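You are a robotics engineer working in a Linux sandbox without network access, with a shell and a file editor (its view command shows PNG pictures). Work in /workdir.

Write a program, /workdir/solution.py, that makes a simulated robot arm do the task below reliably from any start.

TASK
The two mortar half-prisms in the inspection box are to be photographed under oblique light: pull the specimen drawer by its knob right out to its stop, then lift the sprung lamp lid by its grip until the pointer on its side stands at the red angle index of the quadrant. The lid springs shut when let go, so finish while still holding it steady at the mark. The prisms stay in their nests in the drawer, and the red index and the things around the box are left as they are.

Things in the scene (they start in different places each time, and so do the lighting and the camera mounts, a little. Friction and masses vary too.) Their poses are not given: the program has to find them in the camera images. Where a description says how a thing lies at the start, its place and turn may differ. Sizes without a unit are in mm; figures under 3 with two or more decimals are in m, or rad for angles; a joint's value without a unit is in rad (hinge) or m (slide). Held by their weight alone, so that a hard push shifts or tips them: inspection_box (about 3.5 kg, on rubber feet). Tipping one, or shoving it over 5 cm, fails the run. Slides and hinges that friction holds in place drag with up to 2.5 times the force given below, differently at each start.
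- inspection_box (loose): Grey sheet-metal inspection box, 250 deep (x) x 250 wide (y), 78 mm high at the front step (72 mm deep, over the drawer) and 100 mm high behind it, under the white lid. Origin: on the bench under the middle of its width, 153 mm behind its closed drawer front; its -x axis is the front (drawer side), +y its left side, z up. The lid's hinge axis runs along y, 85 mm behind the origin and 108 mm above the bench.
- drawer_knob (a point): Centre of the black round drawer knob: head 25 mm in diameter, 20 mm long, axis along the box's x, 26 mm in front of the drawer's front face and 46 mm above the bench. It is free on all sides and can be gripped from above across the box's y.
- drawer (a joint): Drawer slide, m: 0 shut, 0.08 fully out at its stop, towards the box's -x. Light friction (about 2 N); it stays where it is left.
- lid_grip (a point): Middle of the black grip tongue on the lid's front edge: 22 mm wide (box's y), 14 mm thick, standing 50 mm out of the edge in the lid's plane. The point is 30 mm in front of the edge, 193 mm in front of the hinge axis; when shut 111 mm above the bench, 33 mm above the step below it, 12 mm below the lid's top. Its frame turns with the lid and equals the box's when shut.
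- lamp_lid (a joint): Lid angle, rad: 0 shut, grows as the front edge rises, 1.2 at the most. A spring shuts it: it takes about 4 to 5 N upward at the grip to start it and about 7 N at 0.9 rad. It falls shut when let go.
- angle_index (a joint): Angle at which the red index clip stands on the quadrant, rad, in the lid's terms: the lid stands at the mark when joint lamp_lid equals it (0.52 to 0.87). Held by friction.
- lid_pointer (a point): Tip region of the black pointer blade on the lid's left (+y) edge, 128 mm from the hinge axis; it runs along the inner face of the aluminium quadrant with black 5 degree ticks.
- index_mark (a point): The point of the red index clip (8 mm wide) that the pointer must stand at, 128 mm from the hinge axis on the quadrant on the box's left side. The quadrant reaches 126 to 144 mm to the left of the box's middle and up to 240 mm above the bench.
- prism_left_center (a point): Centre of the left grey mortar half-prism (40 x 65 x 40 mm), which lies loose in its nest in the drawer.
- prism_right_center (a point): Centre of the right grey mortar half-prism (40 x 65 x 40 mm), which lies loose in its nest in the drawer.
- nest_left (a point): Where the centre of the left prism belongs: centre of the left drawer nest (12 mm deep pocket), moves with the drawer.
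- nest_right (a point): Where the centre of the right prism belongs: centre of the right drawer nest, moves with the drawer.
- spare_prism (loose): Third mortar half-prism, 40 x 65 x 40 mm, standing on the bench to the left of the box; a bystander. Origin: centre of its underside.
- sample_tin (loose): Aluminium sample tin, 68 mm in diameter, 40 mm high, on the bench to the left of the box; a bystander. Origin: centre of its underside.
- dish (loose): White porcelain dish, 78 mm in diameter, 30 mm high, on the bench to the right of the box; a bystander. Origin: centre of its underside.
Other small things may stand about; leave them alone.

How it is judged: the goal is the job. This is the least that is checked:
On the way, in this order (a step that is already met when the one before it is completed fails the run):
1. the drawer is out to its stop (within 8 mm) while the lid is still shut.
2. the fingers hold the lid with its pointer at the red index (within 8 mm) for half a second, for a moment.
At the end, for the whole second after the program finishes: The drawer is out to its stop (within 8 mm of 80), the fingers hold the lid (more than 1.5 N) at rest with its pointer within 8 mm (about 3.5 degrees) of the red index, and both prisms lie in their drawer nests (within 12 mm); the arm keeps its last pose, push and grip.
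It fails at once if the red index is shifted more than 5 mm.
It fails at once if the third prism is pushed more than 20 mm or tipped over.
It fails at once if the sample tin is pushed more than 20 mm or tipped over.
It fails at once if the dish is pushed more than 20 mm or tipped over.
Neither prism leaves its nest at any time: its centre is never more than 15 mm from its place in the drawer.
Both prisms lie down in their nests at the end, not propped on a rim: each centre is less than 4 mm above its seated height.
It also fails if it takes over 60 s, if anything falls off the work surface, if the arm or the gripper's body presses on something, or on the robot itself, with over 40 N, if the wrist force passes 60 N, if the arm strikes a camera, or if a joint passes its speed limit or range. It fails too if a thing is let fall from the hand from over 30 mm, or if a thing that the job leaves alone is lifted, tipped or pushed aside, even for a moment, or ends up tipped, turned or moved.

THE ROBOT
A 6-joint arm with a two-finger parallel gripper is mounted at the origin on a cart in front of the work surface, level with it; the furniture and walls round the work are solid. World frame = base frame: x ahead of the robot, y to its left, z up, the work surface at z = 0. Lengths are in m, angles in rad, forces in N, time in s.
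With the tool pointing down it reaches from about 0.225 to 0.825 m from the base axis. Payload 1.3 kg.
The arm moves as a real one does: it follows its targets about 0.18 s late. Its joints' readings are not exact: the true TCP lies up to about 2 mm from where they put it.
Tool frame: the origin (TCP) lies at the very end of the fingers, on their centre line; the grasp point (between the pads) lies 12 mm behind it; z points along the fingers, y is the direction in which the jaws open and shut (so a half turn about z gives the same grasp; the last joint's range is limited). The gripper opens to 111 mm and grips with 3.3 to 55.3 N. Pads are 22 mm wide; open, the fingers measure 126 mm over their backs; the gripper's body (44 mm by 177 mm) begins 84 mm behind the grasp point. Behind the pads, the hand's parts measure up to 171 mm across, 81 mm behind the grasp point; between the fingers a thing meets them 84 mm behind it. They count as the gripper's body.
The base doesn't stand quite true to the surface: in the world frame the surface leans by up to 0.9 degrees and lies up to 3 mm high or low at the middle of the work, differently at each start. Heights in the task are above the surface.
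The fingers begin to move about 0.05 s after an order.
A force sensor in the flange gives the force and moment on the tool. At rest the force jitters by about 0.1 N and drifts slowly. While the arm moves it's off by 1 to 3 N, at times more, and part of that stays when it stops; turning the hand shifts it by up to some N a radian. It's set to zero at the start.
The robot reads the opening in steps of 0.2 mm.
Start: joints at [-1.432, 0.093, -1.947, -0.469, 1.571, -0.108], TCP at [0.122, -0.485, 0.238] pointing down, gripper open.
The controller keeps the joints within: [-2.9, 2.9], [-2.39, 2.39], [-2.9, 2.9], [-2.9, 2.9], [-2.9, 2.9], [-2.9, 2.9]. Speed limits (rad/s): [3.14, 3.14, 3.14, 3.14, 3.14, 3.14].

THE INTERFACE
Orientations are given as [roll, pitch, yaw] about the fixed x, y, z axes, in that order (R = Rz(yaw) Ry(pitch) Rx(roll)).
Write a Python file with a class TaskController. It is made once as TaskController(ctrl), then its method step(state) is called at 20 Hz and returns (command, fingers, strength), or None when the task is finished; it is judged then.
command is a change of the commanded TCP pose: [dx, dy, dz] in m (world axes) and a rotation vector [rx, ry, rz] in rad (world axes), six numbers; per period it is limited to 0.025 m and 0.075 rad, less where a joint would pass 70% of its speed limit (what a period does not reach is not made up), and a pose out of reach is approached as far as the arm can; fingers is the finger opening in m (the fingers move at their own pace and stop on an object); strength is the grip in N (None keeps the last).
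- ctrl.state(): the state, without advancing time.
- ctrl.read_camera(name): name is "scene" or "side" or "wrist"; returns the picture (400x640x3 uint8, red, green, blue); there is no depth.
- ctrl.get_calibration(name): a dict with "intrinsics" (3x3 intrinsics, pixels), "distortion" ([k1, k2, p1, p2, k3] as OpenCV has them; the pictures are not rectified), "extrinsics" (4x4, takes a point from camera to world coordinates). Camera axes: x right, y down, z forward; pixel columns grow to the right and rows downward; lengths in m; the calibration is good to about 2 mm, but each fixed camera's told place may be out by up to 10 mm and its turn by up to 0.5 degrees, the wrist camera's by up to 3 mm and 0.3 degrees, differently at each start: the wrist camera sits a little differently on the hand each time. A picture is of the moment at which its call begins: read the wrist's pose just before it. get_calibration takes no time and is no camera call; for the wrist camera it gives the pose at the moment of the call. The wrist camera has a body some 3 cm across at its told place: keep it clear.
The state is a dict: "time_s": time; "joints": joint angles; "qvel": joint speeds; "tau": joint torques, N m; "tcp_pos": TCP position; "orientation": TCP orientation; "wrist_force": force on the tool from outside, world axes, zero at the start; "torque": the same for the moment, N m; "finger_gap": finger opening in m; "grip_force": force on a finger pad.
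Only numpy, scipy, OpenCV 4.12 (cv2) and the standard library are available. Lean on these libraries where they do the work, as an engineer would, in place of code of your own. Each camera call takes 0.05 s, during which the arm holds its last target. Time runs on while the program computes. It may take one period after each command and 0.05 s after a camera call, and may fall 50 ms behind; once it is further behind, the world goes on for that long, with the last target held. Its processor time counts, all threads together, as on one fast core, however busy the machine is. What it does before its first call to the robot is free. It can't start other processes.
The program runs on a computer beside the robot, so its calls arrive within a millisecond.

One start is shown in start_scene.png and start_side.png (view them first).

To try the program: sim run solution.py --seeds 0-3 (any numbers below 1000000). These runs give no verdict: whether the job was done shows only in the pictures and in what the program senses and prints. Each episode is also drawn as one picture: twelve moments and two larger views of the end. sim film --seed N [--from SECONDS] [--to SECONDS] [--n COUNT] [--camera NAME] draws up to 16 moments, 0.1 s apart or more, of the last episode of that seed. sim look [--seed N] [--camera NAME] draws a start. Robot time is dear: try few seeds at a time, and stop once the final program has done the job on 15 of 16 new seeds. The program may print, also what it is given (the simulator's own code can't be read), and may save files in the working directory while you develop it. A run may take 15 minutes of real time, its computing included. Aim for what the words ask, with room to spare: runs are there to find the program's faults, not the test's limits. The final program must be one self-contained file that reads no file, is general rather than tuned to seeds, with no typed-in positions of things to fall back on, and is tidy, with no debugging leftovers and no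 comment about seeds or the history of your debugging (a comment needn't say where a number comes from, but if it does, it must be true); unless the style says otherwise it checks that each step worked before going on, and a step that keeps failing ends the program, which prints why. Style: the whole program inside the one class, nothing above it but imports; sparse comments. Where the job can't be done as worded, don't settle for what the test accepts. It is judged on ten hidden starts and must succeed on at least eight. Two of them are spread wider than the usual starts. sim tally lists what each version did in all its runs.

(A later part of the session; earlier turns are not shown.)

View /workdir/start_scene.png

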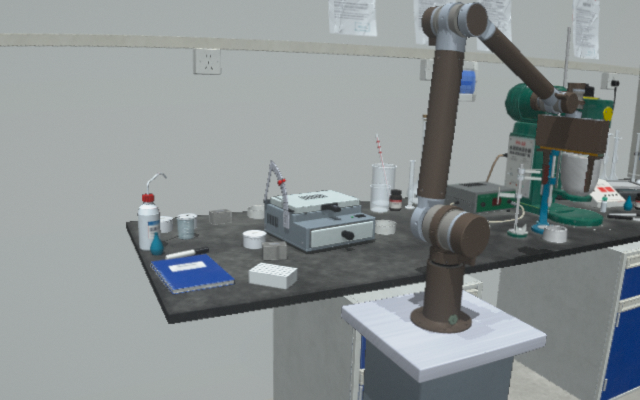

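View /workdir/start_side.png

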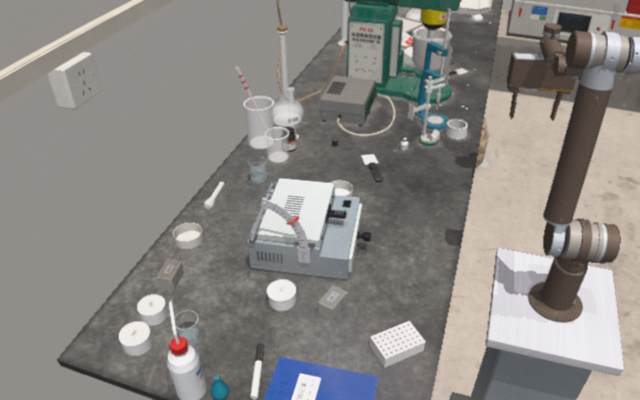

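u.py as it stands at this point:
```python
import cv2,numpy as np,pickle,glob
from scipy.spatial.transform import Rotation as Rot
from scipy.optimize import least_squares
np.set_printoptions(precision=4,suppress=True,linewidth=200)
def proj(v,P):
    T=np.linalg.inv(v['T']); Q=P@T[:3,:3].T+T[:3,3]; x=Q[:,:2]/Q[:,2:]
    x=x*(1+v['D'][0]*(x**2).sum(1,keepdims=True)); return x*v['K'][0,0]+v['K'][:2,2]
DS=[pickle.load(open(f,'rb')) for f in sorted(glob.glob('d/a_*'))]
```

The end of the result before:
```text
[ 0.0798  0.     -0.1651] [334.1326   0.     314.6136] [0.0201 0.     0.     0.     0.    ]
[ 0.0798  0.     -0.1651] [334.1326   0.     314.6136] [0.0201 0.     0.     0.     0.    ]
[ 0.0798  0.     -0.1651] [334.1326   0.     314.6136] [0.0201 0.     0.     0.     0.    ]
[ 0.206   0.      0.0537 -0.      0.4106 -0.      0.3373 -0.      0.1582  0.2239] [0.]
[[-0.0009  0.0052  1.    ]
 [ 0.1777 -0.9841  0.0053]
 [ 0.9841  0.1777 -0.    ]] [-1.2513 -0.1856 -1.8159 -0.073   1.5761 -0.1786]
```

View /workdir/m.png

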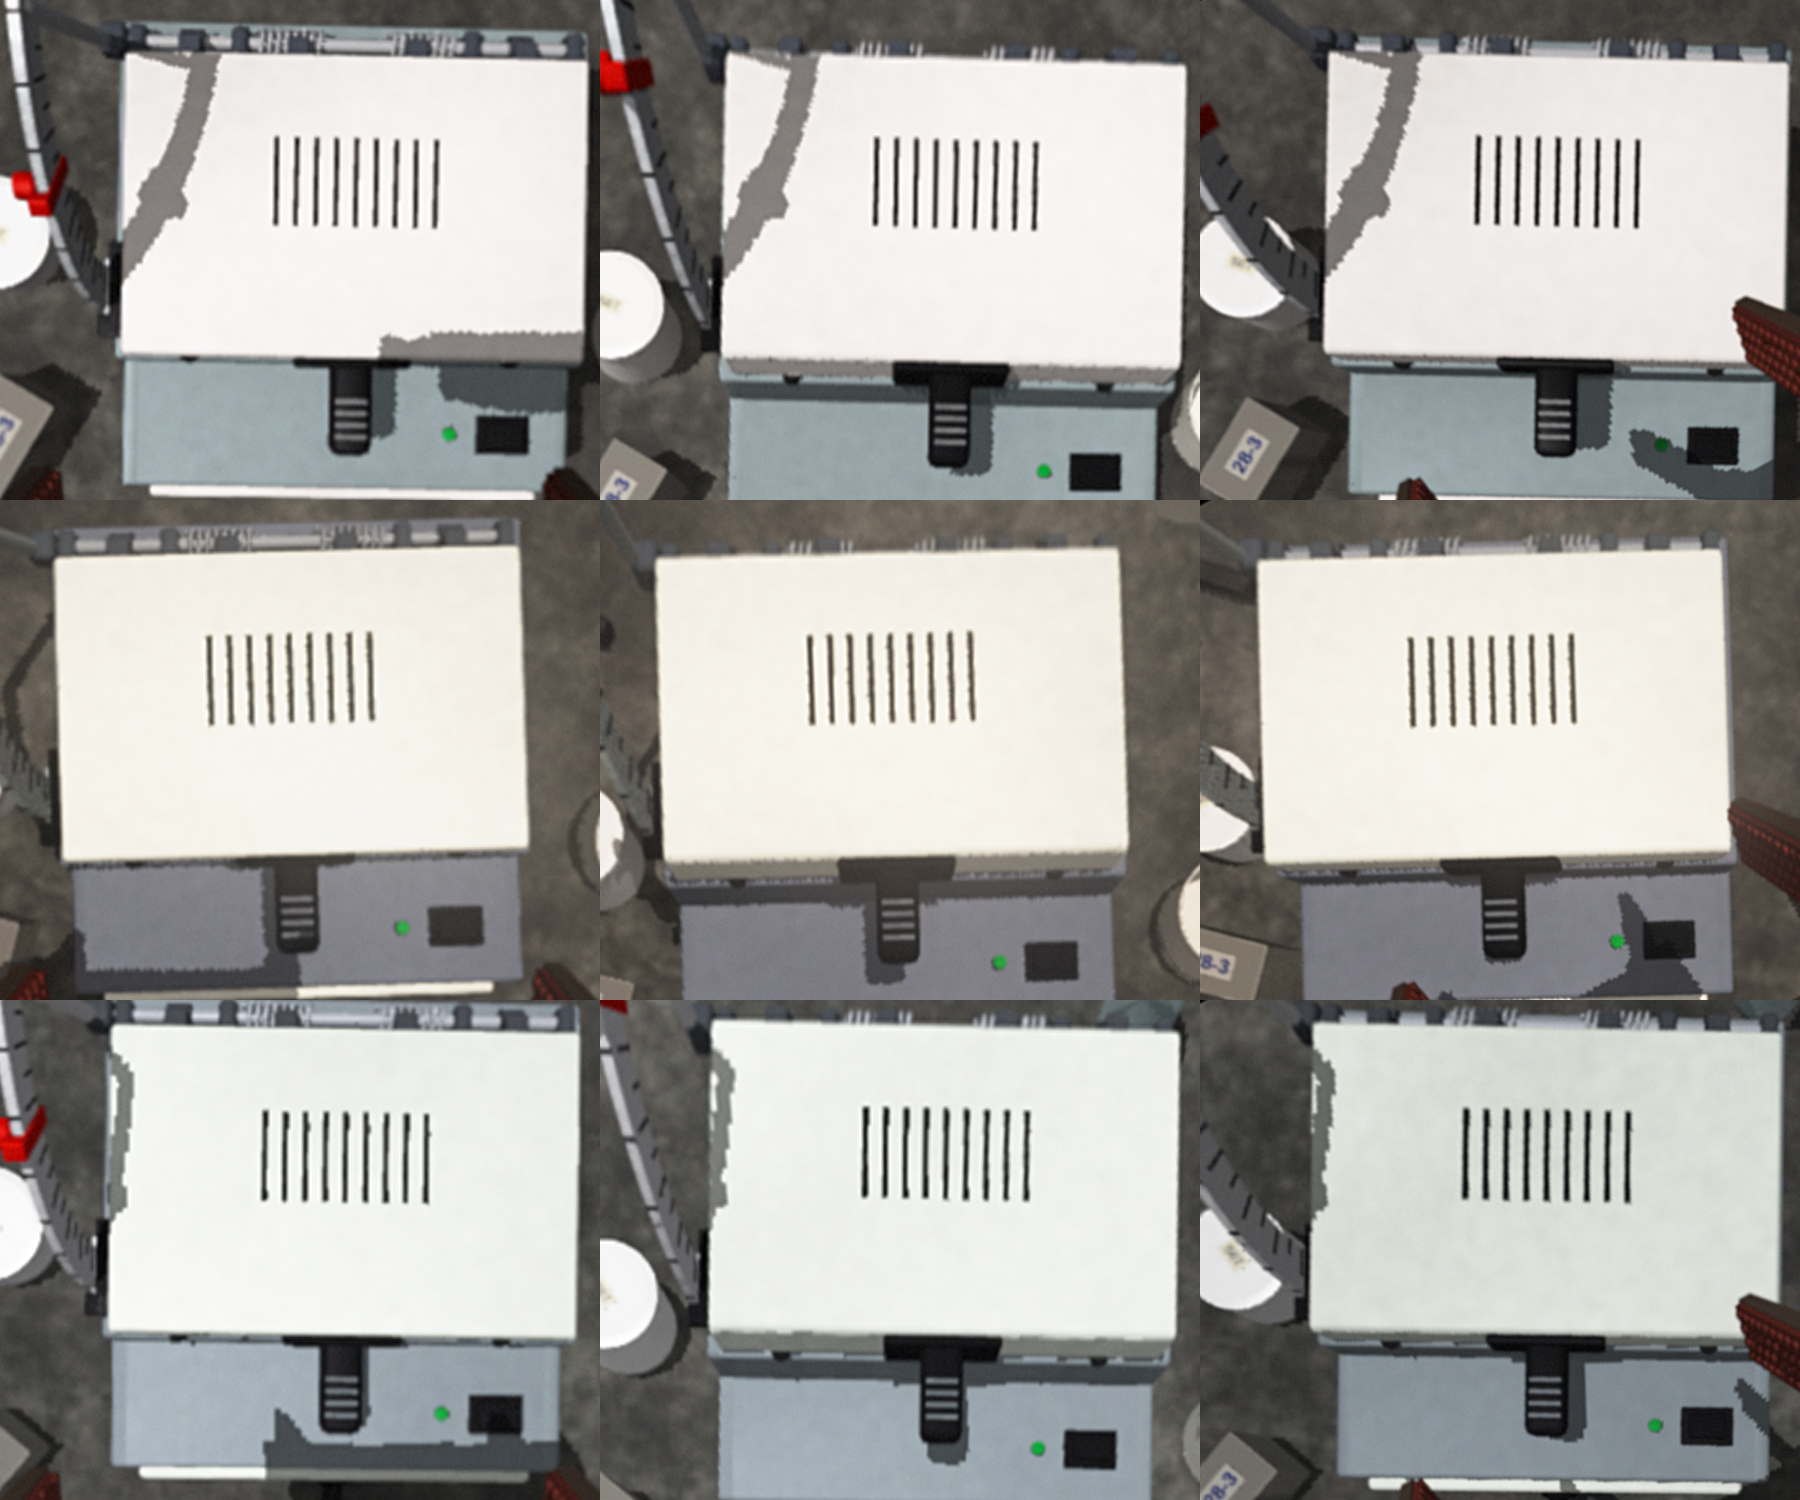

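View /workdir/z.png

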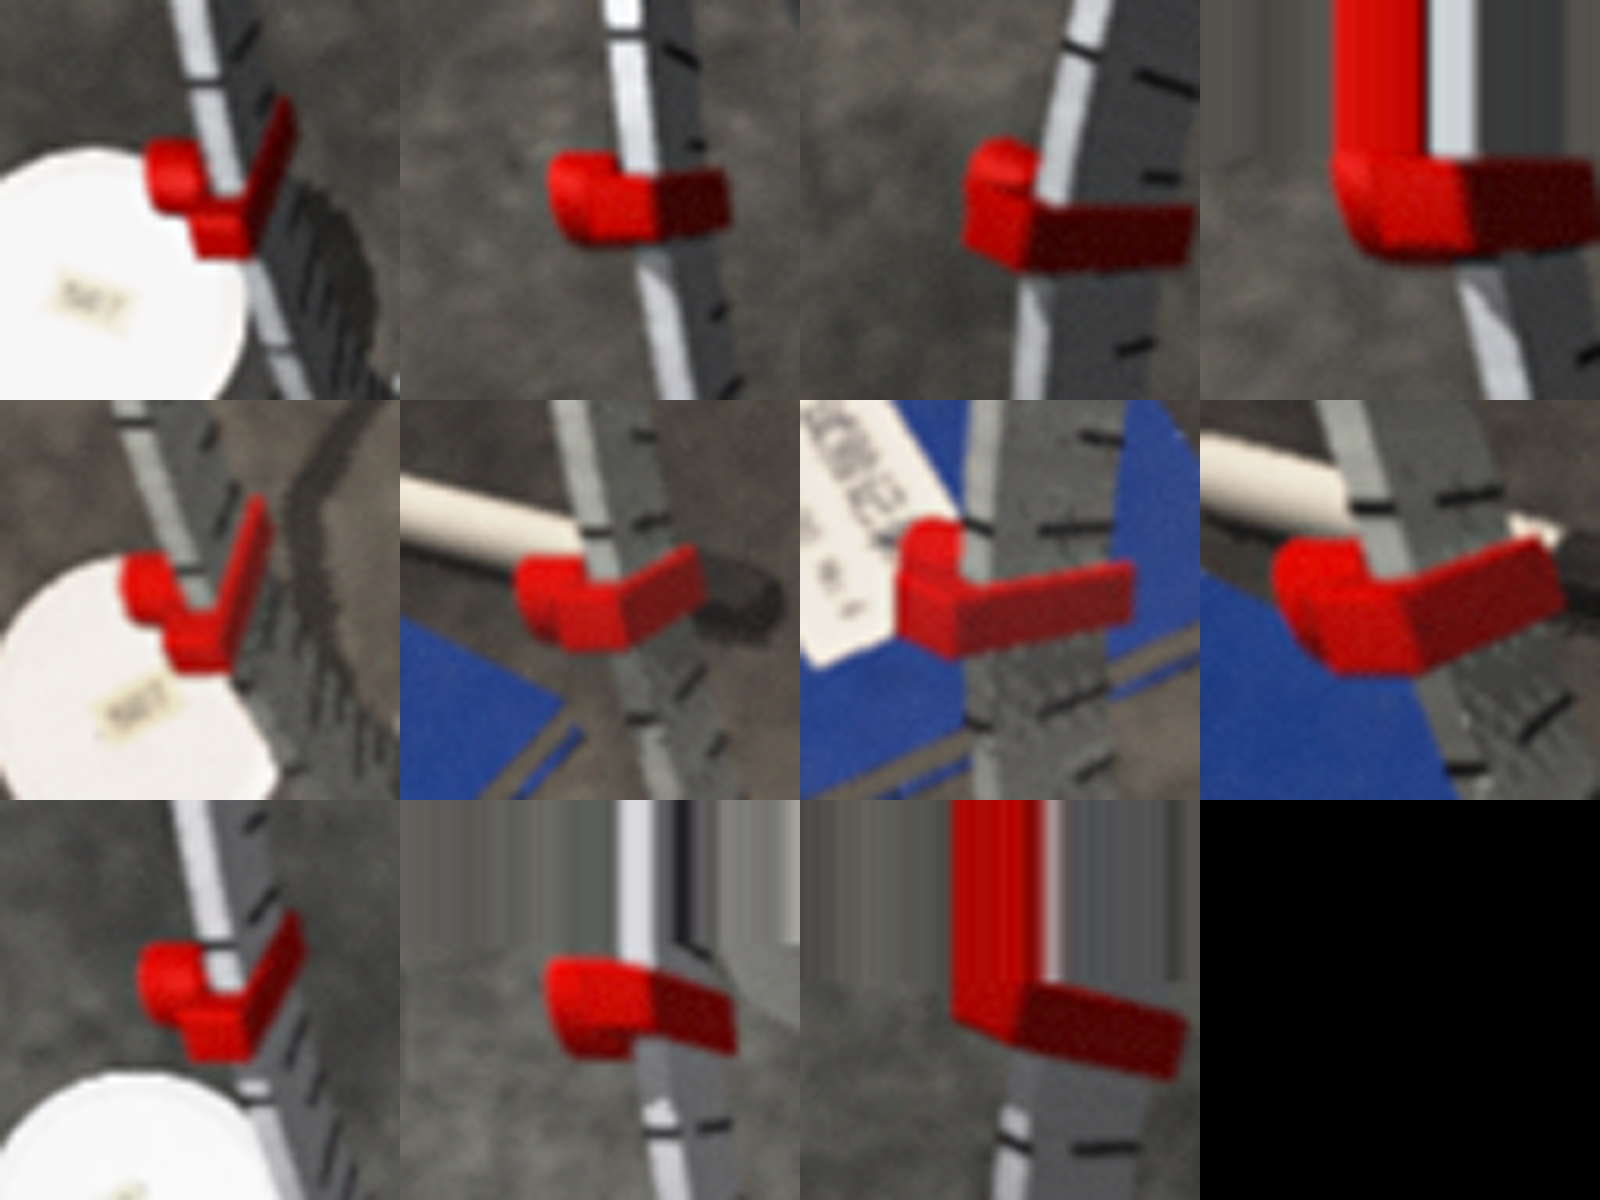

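```bash
cd /workdir; cat > solution.py <<'E'
import cv2
import numpy as np
from scipy.ndimage import gaussian_filter1d, map_coordinates
from scipy.optimize import least_squares
from scipy.spatial.transform import Rotation


class TaskController:
    """Pulls the specimen drawer to its stop, then holds the lamp lid at the red index.

    Poses are 4x4 matrices. The lid's frame equals the box's when the lid is shut.
    """

    class Failure(Exception):
        pass

    # Shape of the box, in its own frame.
    LID_FRONT, LID_BACK, LID_SIDE, LID_TOP = -0.078, 0.072, 0.115, 0.123
    SLOT_FRONT, SLOT_BACK, SLOT_HALF = -0.0145, 0.0305, 0.0015
    SLOTS_Y = np.linspace(-0.04, 0.04, 9)
    HINGE = np.array([0.085, 0.0, 0.108])
    KNOB = np.array([-0.179, 0.0, 0.046])
    GRIP = np.array([-0.108, 0.0, 0.111])
    KNOB_WIDTH, GRIP_WIDTH = 0.025, 0.022
    DRAWER_FRONT, DRAWER_TOP, TRAVEL = -0.153, 0.075, 0.08
    POINTER_RADIUS = 0.128
    CLIP_RADIUS, CLIP_Y = 0.132, 0.132

    PAD_DEPTH = 0.012
    OPEN, AJAR = 0.111, 0.06
    DT = 0.05
    TRIES = 3

    def __init__(self, ctrl):
        self.ctrl = ctrl

    # ---- geometry ----

    @staticmethod
    def pose(position=(0, 0, 0), rotvec=(0, 0, 0)):
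        T = np.eye(4)
        T[:3, :3], T[:3, 3] = Rotation.from_rotvec(rotvec).as_matrix(), position
        return T

    @staticmethod
    def apply(T, points):
        return points @ T[:3, :3].T + T[:3, 3]

    def project(self, view, frame, points):
        """Pixels of points given in `frame`."""
        p = self.apply(np.linalg.inv(view["T"]) @ frame, points)
        xy = p[..., :2] / np.maximum(p[..., 2:], 1e-3)
        r2 = np.minimum((xy ** 2).sum(-1, keepdims=True), 2.0)
        k1, k2, _, _, k3 = view["D"]
        return xy * (1 + r2 * (k1 + r2 * (k2 + r2 * k3))) * np.diag(view["K"])[:2] + view["K"][:2, 2]

    # ---- vision ----

    def match_lid(self, view, frame, span, cell, yaws):
        """Best match of the shut lid in a top view of +-span about `frame`: (score, pose)."""
        axis = np.arange(-span, span, cell)
        grid = np.stack(np.meshgrid(axis, axis, [self.LID_TOP], indexing="ij"), -1)[:, :, 0]
        pixels = self.project(view, frame, grid).astype(np.float32)
        top = cv2.remap(view["img"].min(2), pixels, None, cv2.INTER_LINEAR).astype(np.float32) ** 2
        half = int(0.16 / cell)
        a, b = np.mgrid[-half:half + 1, -half:half + 1] * cell
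        found = []
        for yaw in yaws:
            x, y = a * np.cos(yaw) + b * np.sin(yaw), b * np.cos(yaw) - a * np.sin(yaw)
            lid = (x > self.LID_FRONT) & (x < self.LID_BACK) & (abs(y) < self.LID_SIDE)
            scores = cv2.matchTemplate(top, lid.astype(np.float32), cv2.TM_CCOEFF_NORMED)
            scores[top[half:-half, half:-half] == 0] = 0
            _, score, _, (col, row) = cv2.minMaxLoc(scores)
            found.append((score, axis[row + half], axis[col + half], yaw))
        score, x, y, yaw = max(found)
        return score, frame @ self.pose((x, y, 0), (0, 0, yaw))

    def lid_edges(self, slots):
        """Points on the lid's edges, and the direction from light to dark at each."""
        rows = []
        for side in (-1, 1):
            rows += [(x, side * self.LID_SIDE, 0, side) for x in np.linspace(-0.07, 0.064, 20)]
            for y in side * np.linspace(0.005, 0.107, 12):
                rows += [(self.LID_BACK, y, 1, 0), (self.LID_FRONT, y, -1, 0)]
        if slots:
            for y in self.SLOTS_Y:
                rows += [(self.SLOT_FRONT, y, 1, 0), (self.SLOT_BACK, y, -1, 0)]
                rows += [(x, y - side * self.SLOT_HALF, 0, side) for x in (-0.008, 0.024) for side in (-1, 1)]
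        rows = np.array(rows)
        return np.insert(rows[:, :2], 2, self.LID_TOP, 1), np.insert(rows[:, 2:], 2, 0, 1)

    def find_edges(self, view, frame, points, normals, reach):
        """Distance along each normal to the sharpest fall in brightness, and whether there is one."""
        steps = np.arange(-reach - 0.002, reach + 0.002, 0.00025)
        uv = self.project(view, frame, points[:, None] + normals[:, None] * steps[:, None])
        profile = map_coordinates(view["img"][..., 0], [uv[..., 1], uv[..., 0]], float, 1, cval=np.nan)
        fall = -gaussian_filter1d(profile, 2.0, order=1)[:, 8:-8]
        return steps[8:-8][fall.argmax(1)], fall.max(1) > 3.0

    def fit_lid(self, views, guess, sway):
        """Lid pose fitted to its edges, and the share of them that agree with it.

        `sway` is how far the guess is expected to be out in tilt.
        """
        def placed(x):
            return guess @ self.pose(x[:3], x[3:])

        def misses(x, seen):
            frame = placed(x)
            return np.concatenate([((self.project(v, frame, p) - uv) * n).sum(1) for v, p, uv, n in seen])

        x = np.zeros(6)
        spread = np.array([0.02, 0.02, 0.02, sway, sway, 0.2])
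        for reach in (0.012, 0.006, 0.004, 0.002):
            points, normals = self.lid_edges(slots=reach < 0.005)
            frame, seen = placed(x), []
            for view in views:
                shift, ok = self.find_edges(view, frame, points, normals, reach)
                hits = (points + normals * shift[:, None])[ok]
                uv = self.project(view, frame, hits)
                along = self.project(view, frame, hits + np.cross(normals[ok], (0, 0, 0.001))) - uv
                across = along[:, ::-1] * (1, -1) / np.linalg.norm(along, axis=1, keepdims=True)
                seen.append((view, points[ok], uv, across))
            x = least_squares(lambda x: np.r_[misses(x, seen), x / spread], x,
                              loss="soft_l1", f_scale=0.5, x_scale=0.01, max_nfev=15).x
        return placed(x), (abs(misses(x, seen)) < 1.5).sum() / (len(points) * len(views))
E
cat > b.py <<'E'
from u import *
import time
from solution import TaskController as C
c=C.__new__(C); OUT=[]
for V,L,_ in DS:
    t=time.process_time()
    s,B=c.match_lid(V[1],c.pose((.6,0,0)),.5,.005,np.radians(np.arange(-88,89,4)))
    print(c.match_lid(V[0],c.pose((.6,0,0)),.5,.005,np.radians(np.arange(-88,89,4)))[1][:3,3])
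    s2,B2=c.match_lid(V[2],B,.24,.003,np.radians(np.arange(-14,15,2)))
    print(s,B[:3,3],s2,B2[:3,3],time.process_time()-t)
    for vs in ([2],[3],[4],[6],[2,4],[2,3,4]):
        t=time.process_time()
        F,q=c.fit_lid([V[i] for i in vs],B2,.05 if len(vs)==1 else .005)
        if len(vs)==1: V[vs[0]]['F']=F
        print(vs,c.apply(F,c.GRIP),c.apply(F,c.KNOB),Rot.from_matrix(F[:3,:3]).as_euler('xyz',True),round(q,2),round(time.process_time()-t,2))
pickle.dump(DS,open('d/fit.pkl','wb'))
rows=[]
for V,L,_ in DS:
    X,Z=np.meshgrid(np.arange(-.08,.05,.00025),np.arange(.24,.09,-.00025))
    r=[]
    for i in (2,3,4):
        im=cv2.remap(V[i]['img'],c.project(V[i],V[i]['F'],np.stack([X,X*0+.125,Z],-1)).astype('f4'),None,cv2.INTER_CUBIC)
        im=(255*(im/255)**.6).astype('u1')
        h=(660,528); cv2.circle(im,h,512,(0,255,0),1)
        for a in np.radians(np.arange(0,60,10)): cv2.line(im,h,(int(660-700*np.cos(a)),int(528-700*np.sin(a))),(0,255,255),1)
        r.append(im)
    rows.append(np.hstack(r))
cv2.imwrite('m.png',np.vstack(rows)[...,::-1])
E
python3 b.py
```

View /workdir/m.png

```bash
cd /workdir; for i in $(seq 10 39); do f=$(sim look --seed $i --camera side | awk '{print $2}'); cp $f d/side_$i.png; done; cat > c.py <<'E'
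from u import *
from solution import TaskController as C
c=C.__new__(C); v=dict(DS[2][0][1]); I=[]
for i in range(10,40):
    v['img']=cv2.imread(f'd/side_{i}.png')[...,::-1].copy()
    s,B=c.match_lid(v,c.pose((.6,0,0)),.5,.005,np.radians(np.arange(-88,89,4)))
    print(i,round(s,2),B[:2,3],np.degrees(np.arctan2(B[1,0],B[0,0])).round())
    im=v['img'].copy()
    for p in c.project(v,B,c.lid_edges(False)[0]): cv2.circle(im,tuple(p.round().astype(int)),1,(0,255,0),-1)
    I.append(im[120:360,160:460])
cv2.imwrite('z.png',np.vstack([np.hstack(I[i:i+6]) for i in range(0,30,6)])[...,::-1])
E
python3 c.py
```

View /workdir/z.png

```text
[ 0.545 -0.09   0.   ]
0.8368762731552124 [ 0.61 -0.1   0.  ] 0.8572667241096497 [ 0.5973 -0.1238  0.    ] 0.09612244500000011
[2] [ 0.501  -0.0751  0.115 ] [ 0.4379 -0.0418  0.0504] [  0.9219   0.313  -26.9567] 0.97 0.02
[3] [ 0.4994 -0.0745  0.1103] [ 0.4377 -0.0418  0.0441] [  1.1534  -0.9793 -26.8425] 0.99 0.02
[4] [ 0.501  -0.076   0.1109] [ 0.4382 -0.0434  0.0456] [  0.4019  -0.2364 -27.0869] 0.88 0.02
[6] [ 0.5002 -0.0748  0.109 ] [ 0.4383 -0.0421  0.043 ] [  0.9548  -0.8731 -26.9046] 0.91 0.02
[2, 4] [ 0.5012 -0.0757  0.1111] [ 0.4383 -0.0434  0.0459] [  0.1546  -0.2019 -27.096 ] 0.89 0.03
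[2, 3, 4] [ 0.5014 -0.0755  0.1094] [ 0.4391 -0.0431  0.0436] [  0.4186  -0.6937 -27.1026] 0.86 0.04
[0.6  0.11 0.  ]
0.8500714898109436 [0.62  0.095 0.   ] 0.9231052398681641 [0.6189 0.1016 0.    ] 0.09660978500000006
[2] [0.5301 0.0362 0.1175] [ 0.4718 -0.0054  0.0533] [ 0.1882  0.615  35.6694] 0.99 0.02
[3] [0.5287 0.0349 0.1135] [ 0.4711 -0.0059  0.0481] [ 0.4127 -0.3183 35.6639] 1.0 0.02
[4] [0.5292 0.0338 0.1152] [ 0.4713 -0.0078  0.0506] [-0.1757  0.3109 35.5006] 0.94 0.02
[6] [0.5294 0.0352 0.1127] [ 0.4717 -0.0057  0.0474] [ 0.3456 -0.1859 35.6748] 0.89 0.02
[2, 4] [0.5305 0.0355 0.1131] [ 0.4727 -0.0058  0.0483] [ 0.0491  0.1102 35.6011] 0.82 0.04
[2, 3, 4] [0.5302 0.0357 0.1122] [ 0.4726 -0.0053  0.0469] [ 0.12   -0.2632 35.5854] 0.87 0.04
[ 0.655 -0.1    0.   ]
0.8000478744506836 [ 0.68 -0.08  0.  ] 0.8741176724433899 [ 0.6903 -0.1048  0.    ] 0.09445500299999998
[2] [ 0.5818 -0.097   0.1194] [ 0.5106 -0.0923  0.0547] [ 1.2085  0.2754 -2.7002] 0.96 0.02
[3] [ 0.5798 -0.0977  0.1148] [ 0.51   -0.0935  0.0487] [ 1.1016 -0.9006 -2.4483] 0.99 0.02
[4] [ 0.5814 -0.0988  0.1154] [ 0.5109 -0.0948  0.0499] [ 0.5051 -0.3924 -2.7895] 0.87 0.02
[6] [ 0.5814 -0.0981  0.1125] [ 0.5124 -0.0938  0.0454] [ 1.1417 -1.6984 -2.5238] 0.75 0.02
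[2, 4] [ 0.5824 -0.0978  0.1138] [ 0.5125 -0.094   0.0478] [ 0.1801 -0.8396 -2.9656] 0.89 0.03
[2, 3, 4] [ 0.5824 -0.0977  0.1126] [ 0.5127 -0.0937  0.0463] [ 0.4367 -1.0593 -2.8614] 0.82 0.04
```

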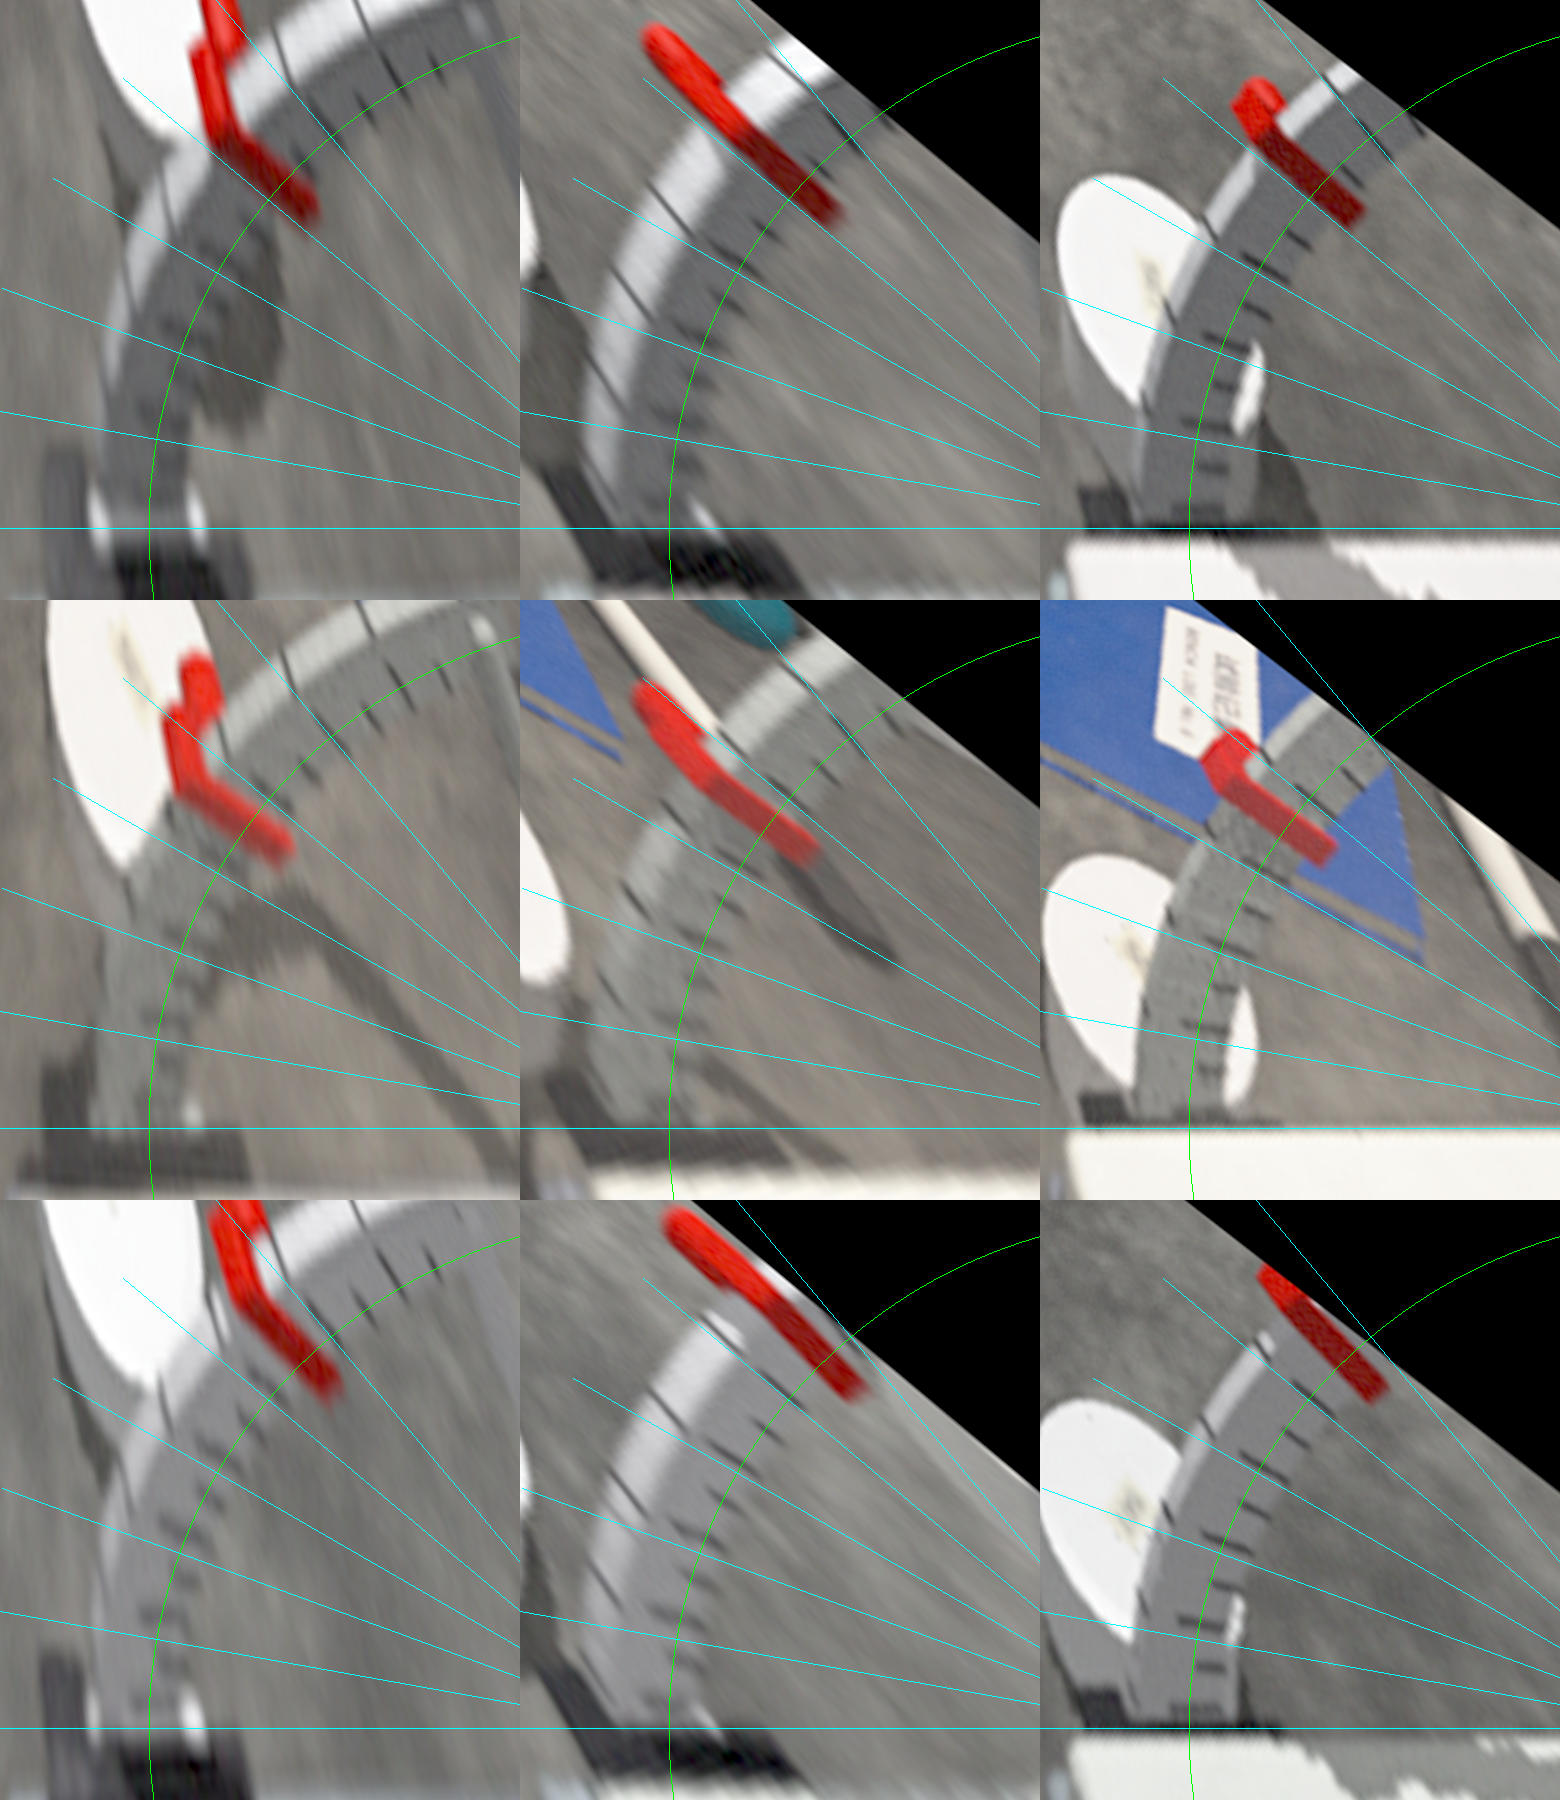

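```text
10 0.85 [0.695 0.   ] -16.0
11 0.78 [ 0.665 -0.07 ] -8.0
12 0.84 [0.65  0.035] 4.0
13 0.84 [ 0.655 -0.01 ] 12.0
14 0.8 [ 0.62  -0.095] 24.0
15 0.87 [ 0.655 -0.005] -20.0
16 0.77 [ 0.7   -0.125] 4.0
17 0.79 [0.705 0.02 ] 4.0
18 0.82 [ 0.605 -0.05 ] 0.0
19 0.84 [0.605 0.015] 4.0
20 0.83 [ 0.64  -0.065] 8.0
21 0.84 [ 0.7  -0.02] 4.0
22 0.77 [ 0.685 -0.115] 12.0
23 0.72 [0.715 0.01 ] -12.0
24 0.82 [0.665 0.02 ] 24.0
25 0.84 [ 0.59 -0.21] -20.0
26 0.79 [ 0.675 -0.14 ] 8.0
27 0.8 [ 0.7   -0.095] -4.0
28 0.85 [0.625 0.01 ] 24.0
29 0.84 [ 0.61 -0.07] -12.0
30 0.84 [ 0.62  -0.035] -12.0
31 0.78 [0.715 0.015] 20.0
32 0.8 [ 0.595 -0.04 ] -8.0
33 0.86 [ 0.6  -0.04] -20.0
34 0.85 [0.615 0.045] 12.0
35 0.8 [ 0.61  -0.095] 16.0
36 0.83 [ 0.59 -0.02] 12.0
37 0.84 [0.625 0.03 ] 8.0
38 0.76 [ 0.685 -0.09 ] 16.0
39 0.84 [ 0.62 -0.01] 4.0
```

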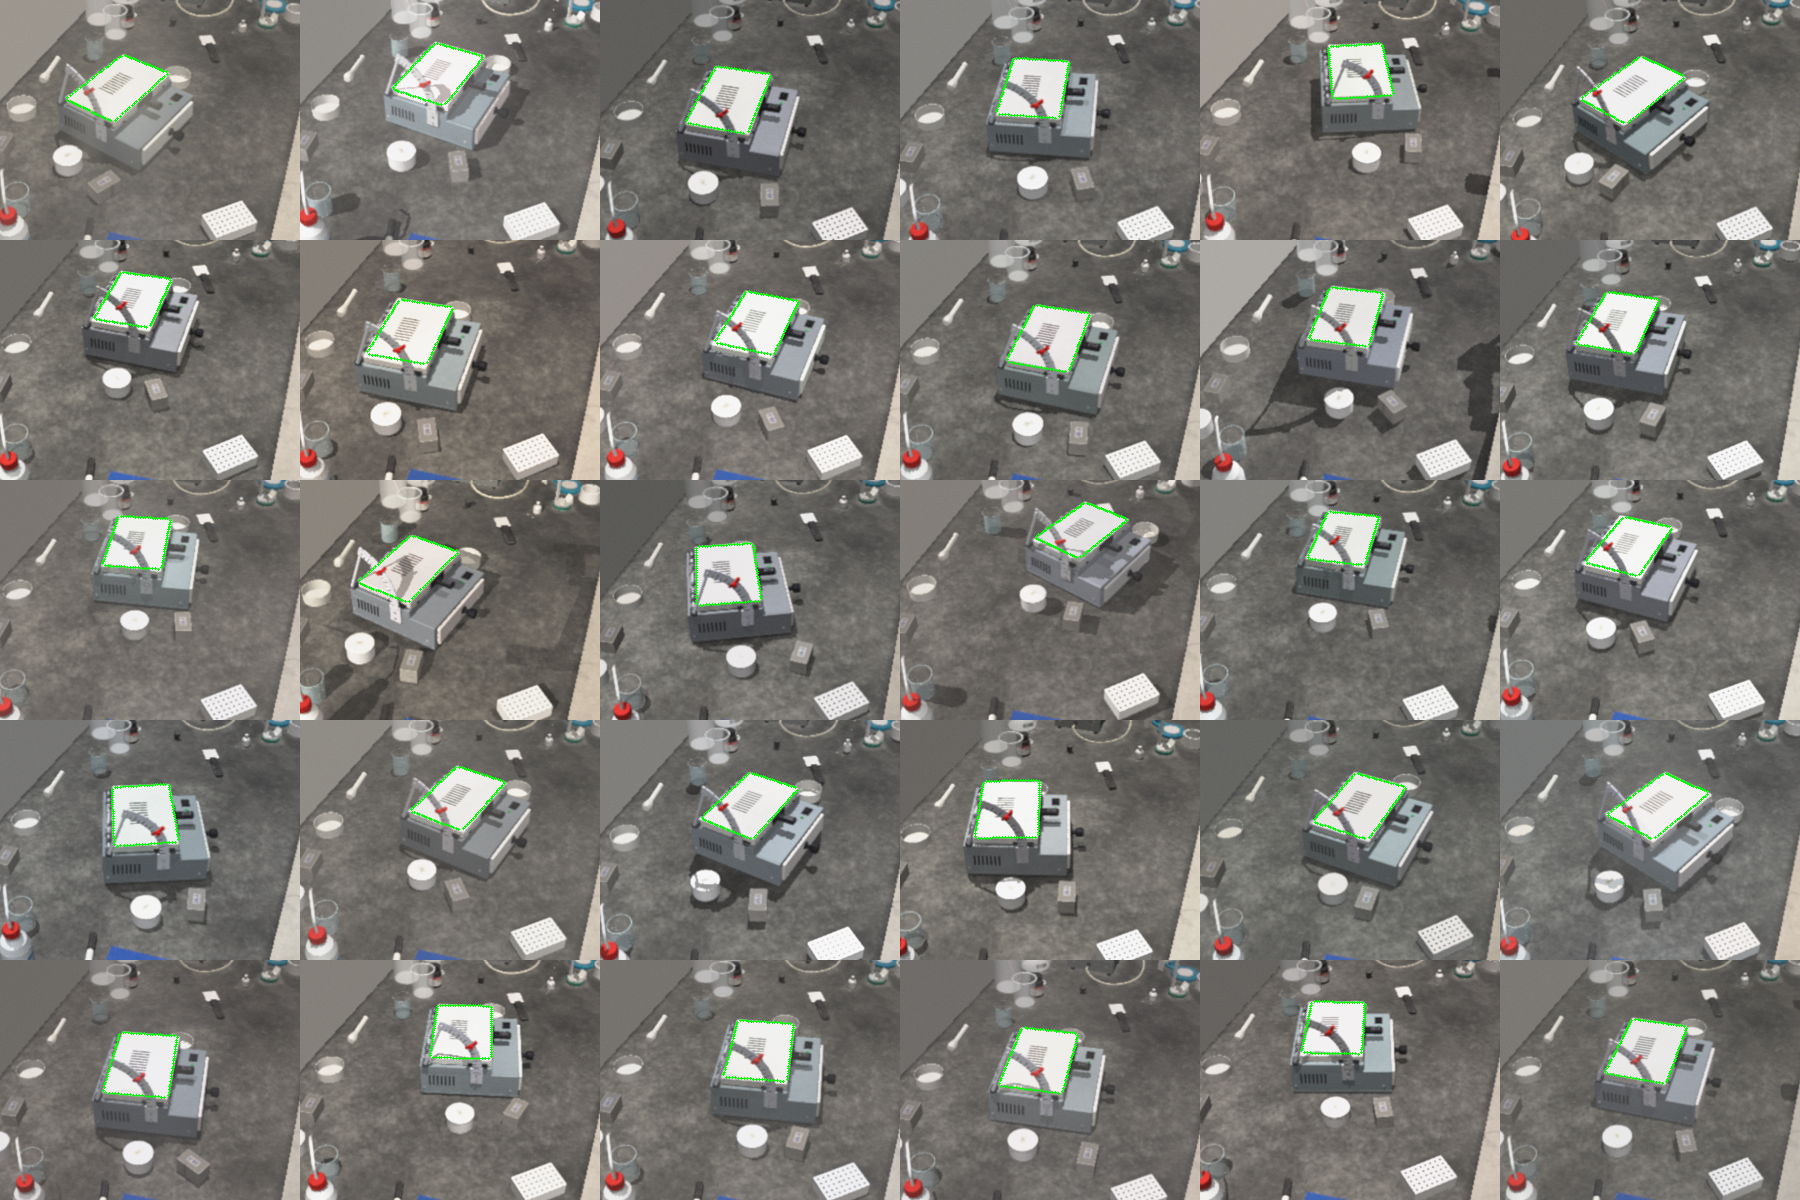

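```bash
cd /workdir; cat > e.py <<'E'
from u import *
from solution import TaskController as C
c=C.__new__(C); DS=pickle.load(open('d/fit.pkl','rb'))
P,N=c.lid_edges(True)
grp=np.where(abs(P[:,1])==.115,0,np.where(P[:,0]==.072,1,np.where(P[:,0]==-.078,2,np.where(N[:,0]==1,3,np.where(N[:,0]==-1,4,5)))))
for gam in (1,2.2):
  obs=[]
  for k,(V,L,_) in enumerate(DS):
    for i in (2,3,4,6):
        v=dict(V[i]); v['img']=255*(v['img']/255)**gam; sh,ok=c.find_edges(v,v['F'],P,N,.002); obs.append((k,v,ok,c.project(v,v['F'],(P+N*sh[:,None])[ok])))
        print(k,i,np.array([np.median(sh[ok&(grp==g)]) for g in range(6)]).round(4)*1e3)
  def res(x):
    r=[]
    for k,v,ok,uv in obs:
        y=x[6+12*k:18+12*k]; F=DS[k][0][3]['F']@c.pose(y[:3],y[3:6]); w=dict(v,T=v['T']@c.pose(y[6:9],y[9:]))
        p=(P+N*x[grp][:,None])[ok]; a=c.project(w,F,p); t=c.project(w,F,p+np.cross(N[ok],(0,0,.001)))-a; t/=np.linalg.norm(t,axis=1)[:,None]
        r+=[(a-uv)[:,0]*t[:,1]-(a-uv)[:,1]*t[:,0],y[6:9]/.002,y[9:]/.003]
    return np.concatenate(r)
  s=least_squares(res,np.zeros(42),loss='soft_l1',f_scale=.3,x_scale=.001);print(s.x[:6]*1e3,np.std(s.fun));print(s.x[6:].reshape(3,12)*1e3)
  for k in range(3):
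    y=s.x[6+12*k:18+12*k]; F=DS[k][0][3]['F']@c.pose(y[:3],y[3:6]);print(c.apply(F,c.GRIP),Rot.from_matrix(F[:3,:3]).as_euler('xyz',True))
v=DS[0][0][2]; H=c.pose(v['st']['tcp_pos'],Rot.from_euler('xyz',v['st']['orientation']).as_rotvec()); M=np.linalg.inv(H)@v['T']
pts=np.array([[.085-r*np.cos(a),.126,.108+r*np.sin(a)] for a,r in((.95,.145),(.95,.115),(.45,.145))]+[[x,y,.123] for x in(-.078,.072) for y in(-.115,.115)]+[[-.233,0,.075]])
for p,t,yw in [((-.13,0,.3),.4,0),((-.11,-.05,.26),.6,.5),((-.08,-.05,.25),.6,.6),((-.08,-.06,.26),.55,.7),((-.15,0,.25),.25,0),((-.15,0,.24),.3,0),((-.103,0,.1),.5,0)]:
    w=dict(v,T=c.pose(p,Rot.from_euler('xyz',[np.pi,-t,yw]).as_rotvec())@M);print(p,t,yw,w['T'][:3,3],c.project(w,np.eye(4),pts).round().astype(int).tolist())
E
python3 e.py 2>/dev/null
```

```text
0 2 [ 0.  -0.2  0.3  1.5 -0.2  0.3]
0 3 [ 0.  -0.2  0.3  1.8 -1.   0.3]
0 4 [ 0.  -0.2  0.3  1.8 -1.2  0.3]
0 6 [ 0.  -0.2  0.4  1.8 -1.5  0.3]
1 2 [ 0.   0.   0.3  1.5 -0.5  0.3]
1 3 [ 0.  -0.2  0.3  1.8 -1.2  0.3]
1 4 [ 0.  -0.2  0.3  1.8 -1.   0.3]
1 6 [ 0.   0.   0.3  1.8 -1.7  0.3]
2 2 [ 0.  -0.2  0.3  1.3 -0.2  0.1]
2 3 [ 0.  -0.2  0.3  1.8 -1.5  0.1]
2 4 [ 0.  -0.2  0.5  1.8 -1.   0. ]
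2 6 [-0.2  nan  0.5  1.8 -0.2  0.1]
[ 1.4863  5.1445 -3.0672  5.9866 -5.9407  0.1877] 0.36747442337214375
[[-0.6115  0.233  -3.8484 -5.3284  4.8954 -2.4192 -0.9822 -1.3961 -0.2538 -0.3432 -0.5998 -0.0677]
 [-1.1333 -2.6339 -4.2649 -5.048   4.163  -1.0355  1.2708 -0.6522  0.6876 -0.187   2.3925 -0.2866]
 [ 0.2729 -1.5053 -3.5695 -6.9312  2.6127 -4.8486 -0.9165 -1.5022  0.1473  0.3456  3.6674 -0.1039]]
[ 0.4999 -0.0734  0.107 ] [  0.85    -0.6965 -26.9762]
[0.5293 0.0329 0.1097] [ 0.1236 -0.0795 35.6056]
[ 0.5805 -0.0979  0.1115] [ 0.7084 -0.7465 -2.7237]
0 2 [-0.5 -0.2 -0.2  1.3 -0.5  0. ]
0 3 [-0.2 -0.7  0.   1.8 -1.5  0. ]
0 4 [-0.5 -0.2  0.   1.8 -1.5  0. ]
0 6 [-0.4 -0.5  0.   1.8 -1.7  0. ]
1 2 [-0.2 -0.2 -0.2  1.3 -0.7  0. ]
1 3 [-0.2 -0.6 -0.1  1.8 -1.7  0. ]
1 4 [-0.2 -0.2  0.   1.8 -1.2  0. ]
1 6 [-0.2 -0.2  0.   1.8 -2.   0. ]
2 2 [-0.4 -0.5 -0.2  1.  -0.7 -0.2]
2 3 [-0.2 -0.6 -0.2  1.8 -1.7 -0.2]
2 4 [-0.5 -0.6  0.   1.3 -1.5 -0.4]
2 6 [-0.5  nan  0.1  1.5 -0.7 -0.2]
[ 1.1443  4.086  -2.7312  5.0973 -5.5446 -0.1051] 0.3681173093419901
[[ 0.0657  0.1804 -4.045  -5.1999  4.7087 -2.5989 -0.8901 -1.2875 -0.1196 -0.5128 -0.6635 -0.015 ]
 [-0.4034 -2.692  -4.3713 -5.5901  3.5255 -1.4781  1.2137 -0.5565  0.9314 -0.1423  2.4455 -0.2112]
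 [ 0.8635 -1.6439 -3.541  -6.8983  3.0486 -4.3946 -0.7866 -1.4803  0.1161  0.1329  3.7966 -0.136 ]]
[ 0.5005 -0.0738  0.1068] [  0.8575  -0.707  -26.9867]
[0.5298 0.0333 0.1095] [ 0.0927 -0.1159 35.5801]
[ 0.5811 -0.0981  0.1116] [ 0.7098 -0.7219 -2.6973]
(-0.13, 0, 0.3) 0.4 0 [-0.1208 -0.      0.4832] [[157, 83], [171, 76], [182, 155], [421, 195], [208, 195], [416, 63], [213, 64], [315, 331]]
(-0.11, -0.05, 0.26) 0.6 0.5 [-0.134  -0.0631  0.4413] [[188, 32], [209, 39], [180, 113], [393, 278], [189, 168], [452, 149], [264, 62], [210, 367]]
(-0.08, -0.05, 0.25) 0.6 0.6 [-0.1025 -0.0655  0.4313] [[183, 38], [208, 46], [172, 120], [378, 315], [178, 175], [457, 181], [269, 71], [179, 386]]
(-0.08, -0.06, 0.26) 0.55 0.7 [-0.0939 -0.0718  0.4425] [[198, 21], [222, 30], [182, 100], [362, 305], [185, 153], [455, 184], [282, 57], [171, 350]]
(-0.15, 0, 0.25) 0.25 0 [-0.1135 -0.      0.4297] [[101, -9], [124, -15], [149, 95], [441, 145], [188, 145], [444, -24], [185, -24], [315, 296]]
(-0.15, 0, 0.24) 0.3 0 [-0.1225 -0.      0.4213] [[98, -10], [122, -13], [146, 98], [443, 151], [186, 151], [443, -17], [186, -16], [315, 309]]
(-0.103, 0, 0.1) 0.5 0 [-0.1121 -0.      0.2832] [[-232, -228], [-92, -157], [-34, 83], [551, 198], [77, 198], [514, -57], [115, -56], [315, 508]]
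```

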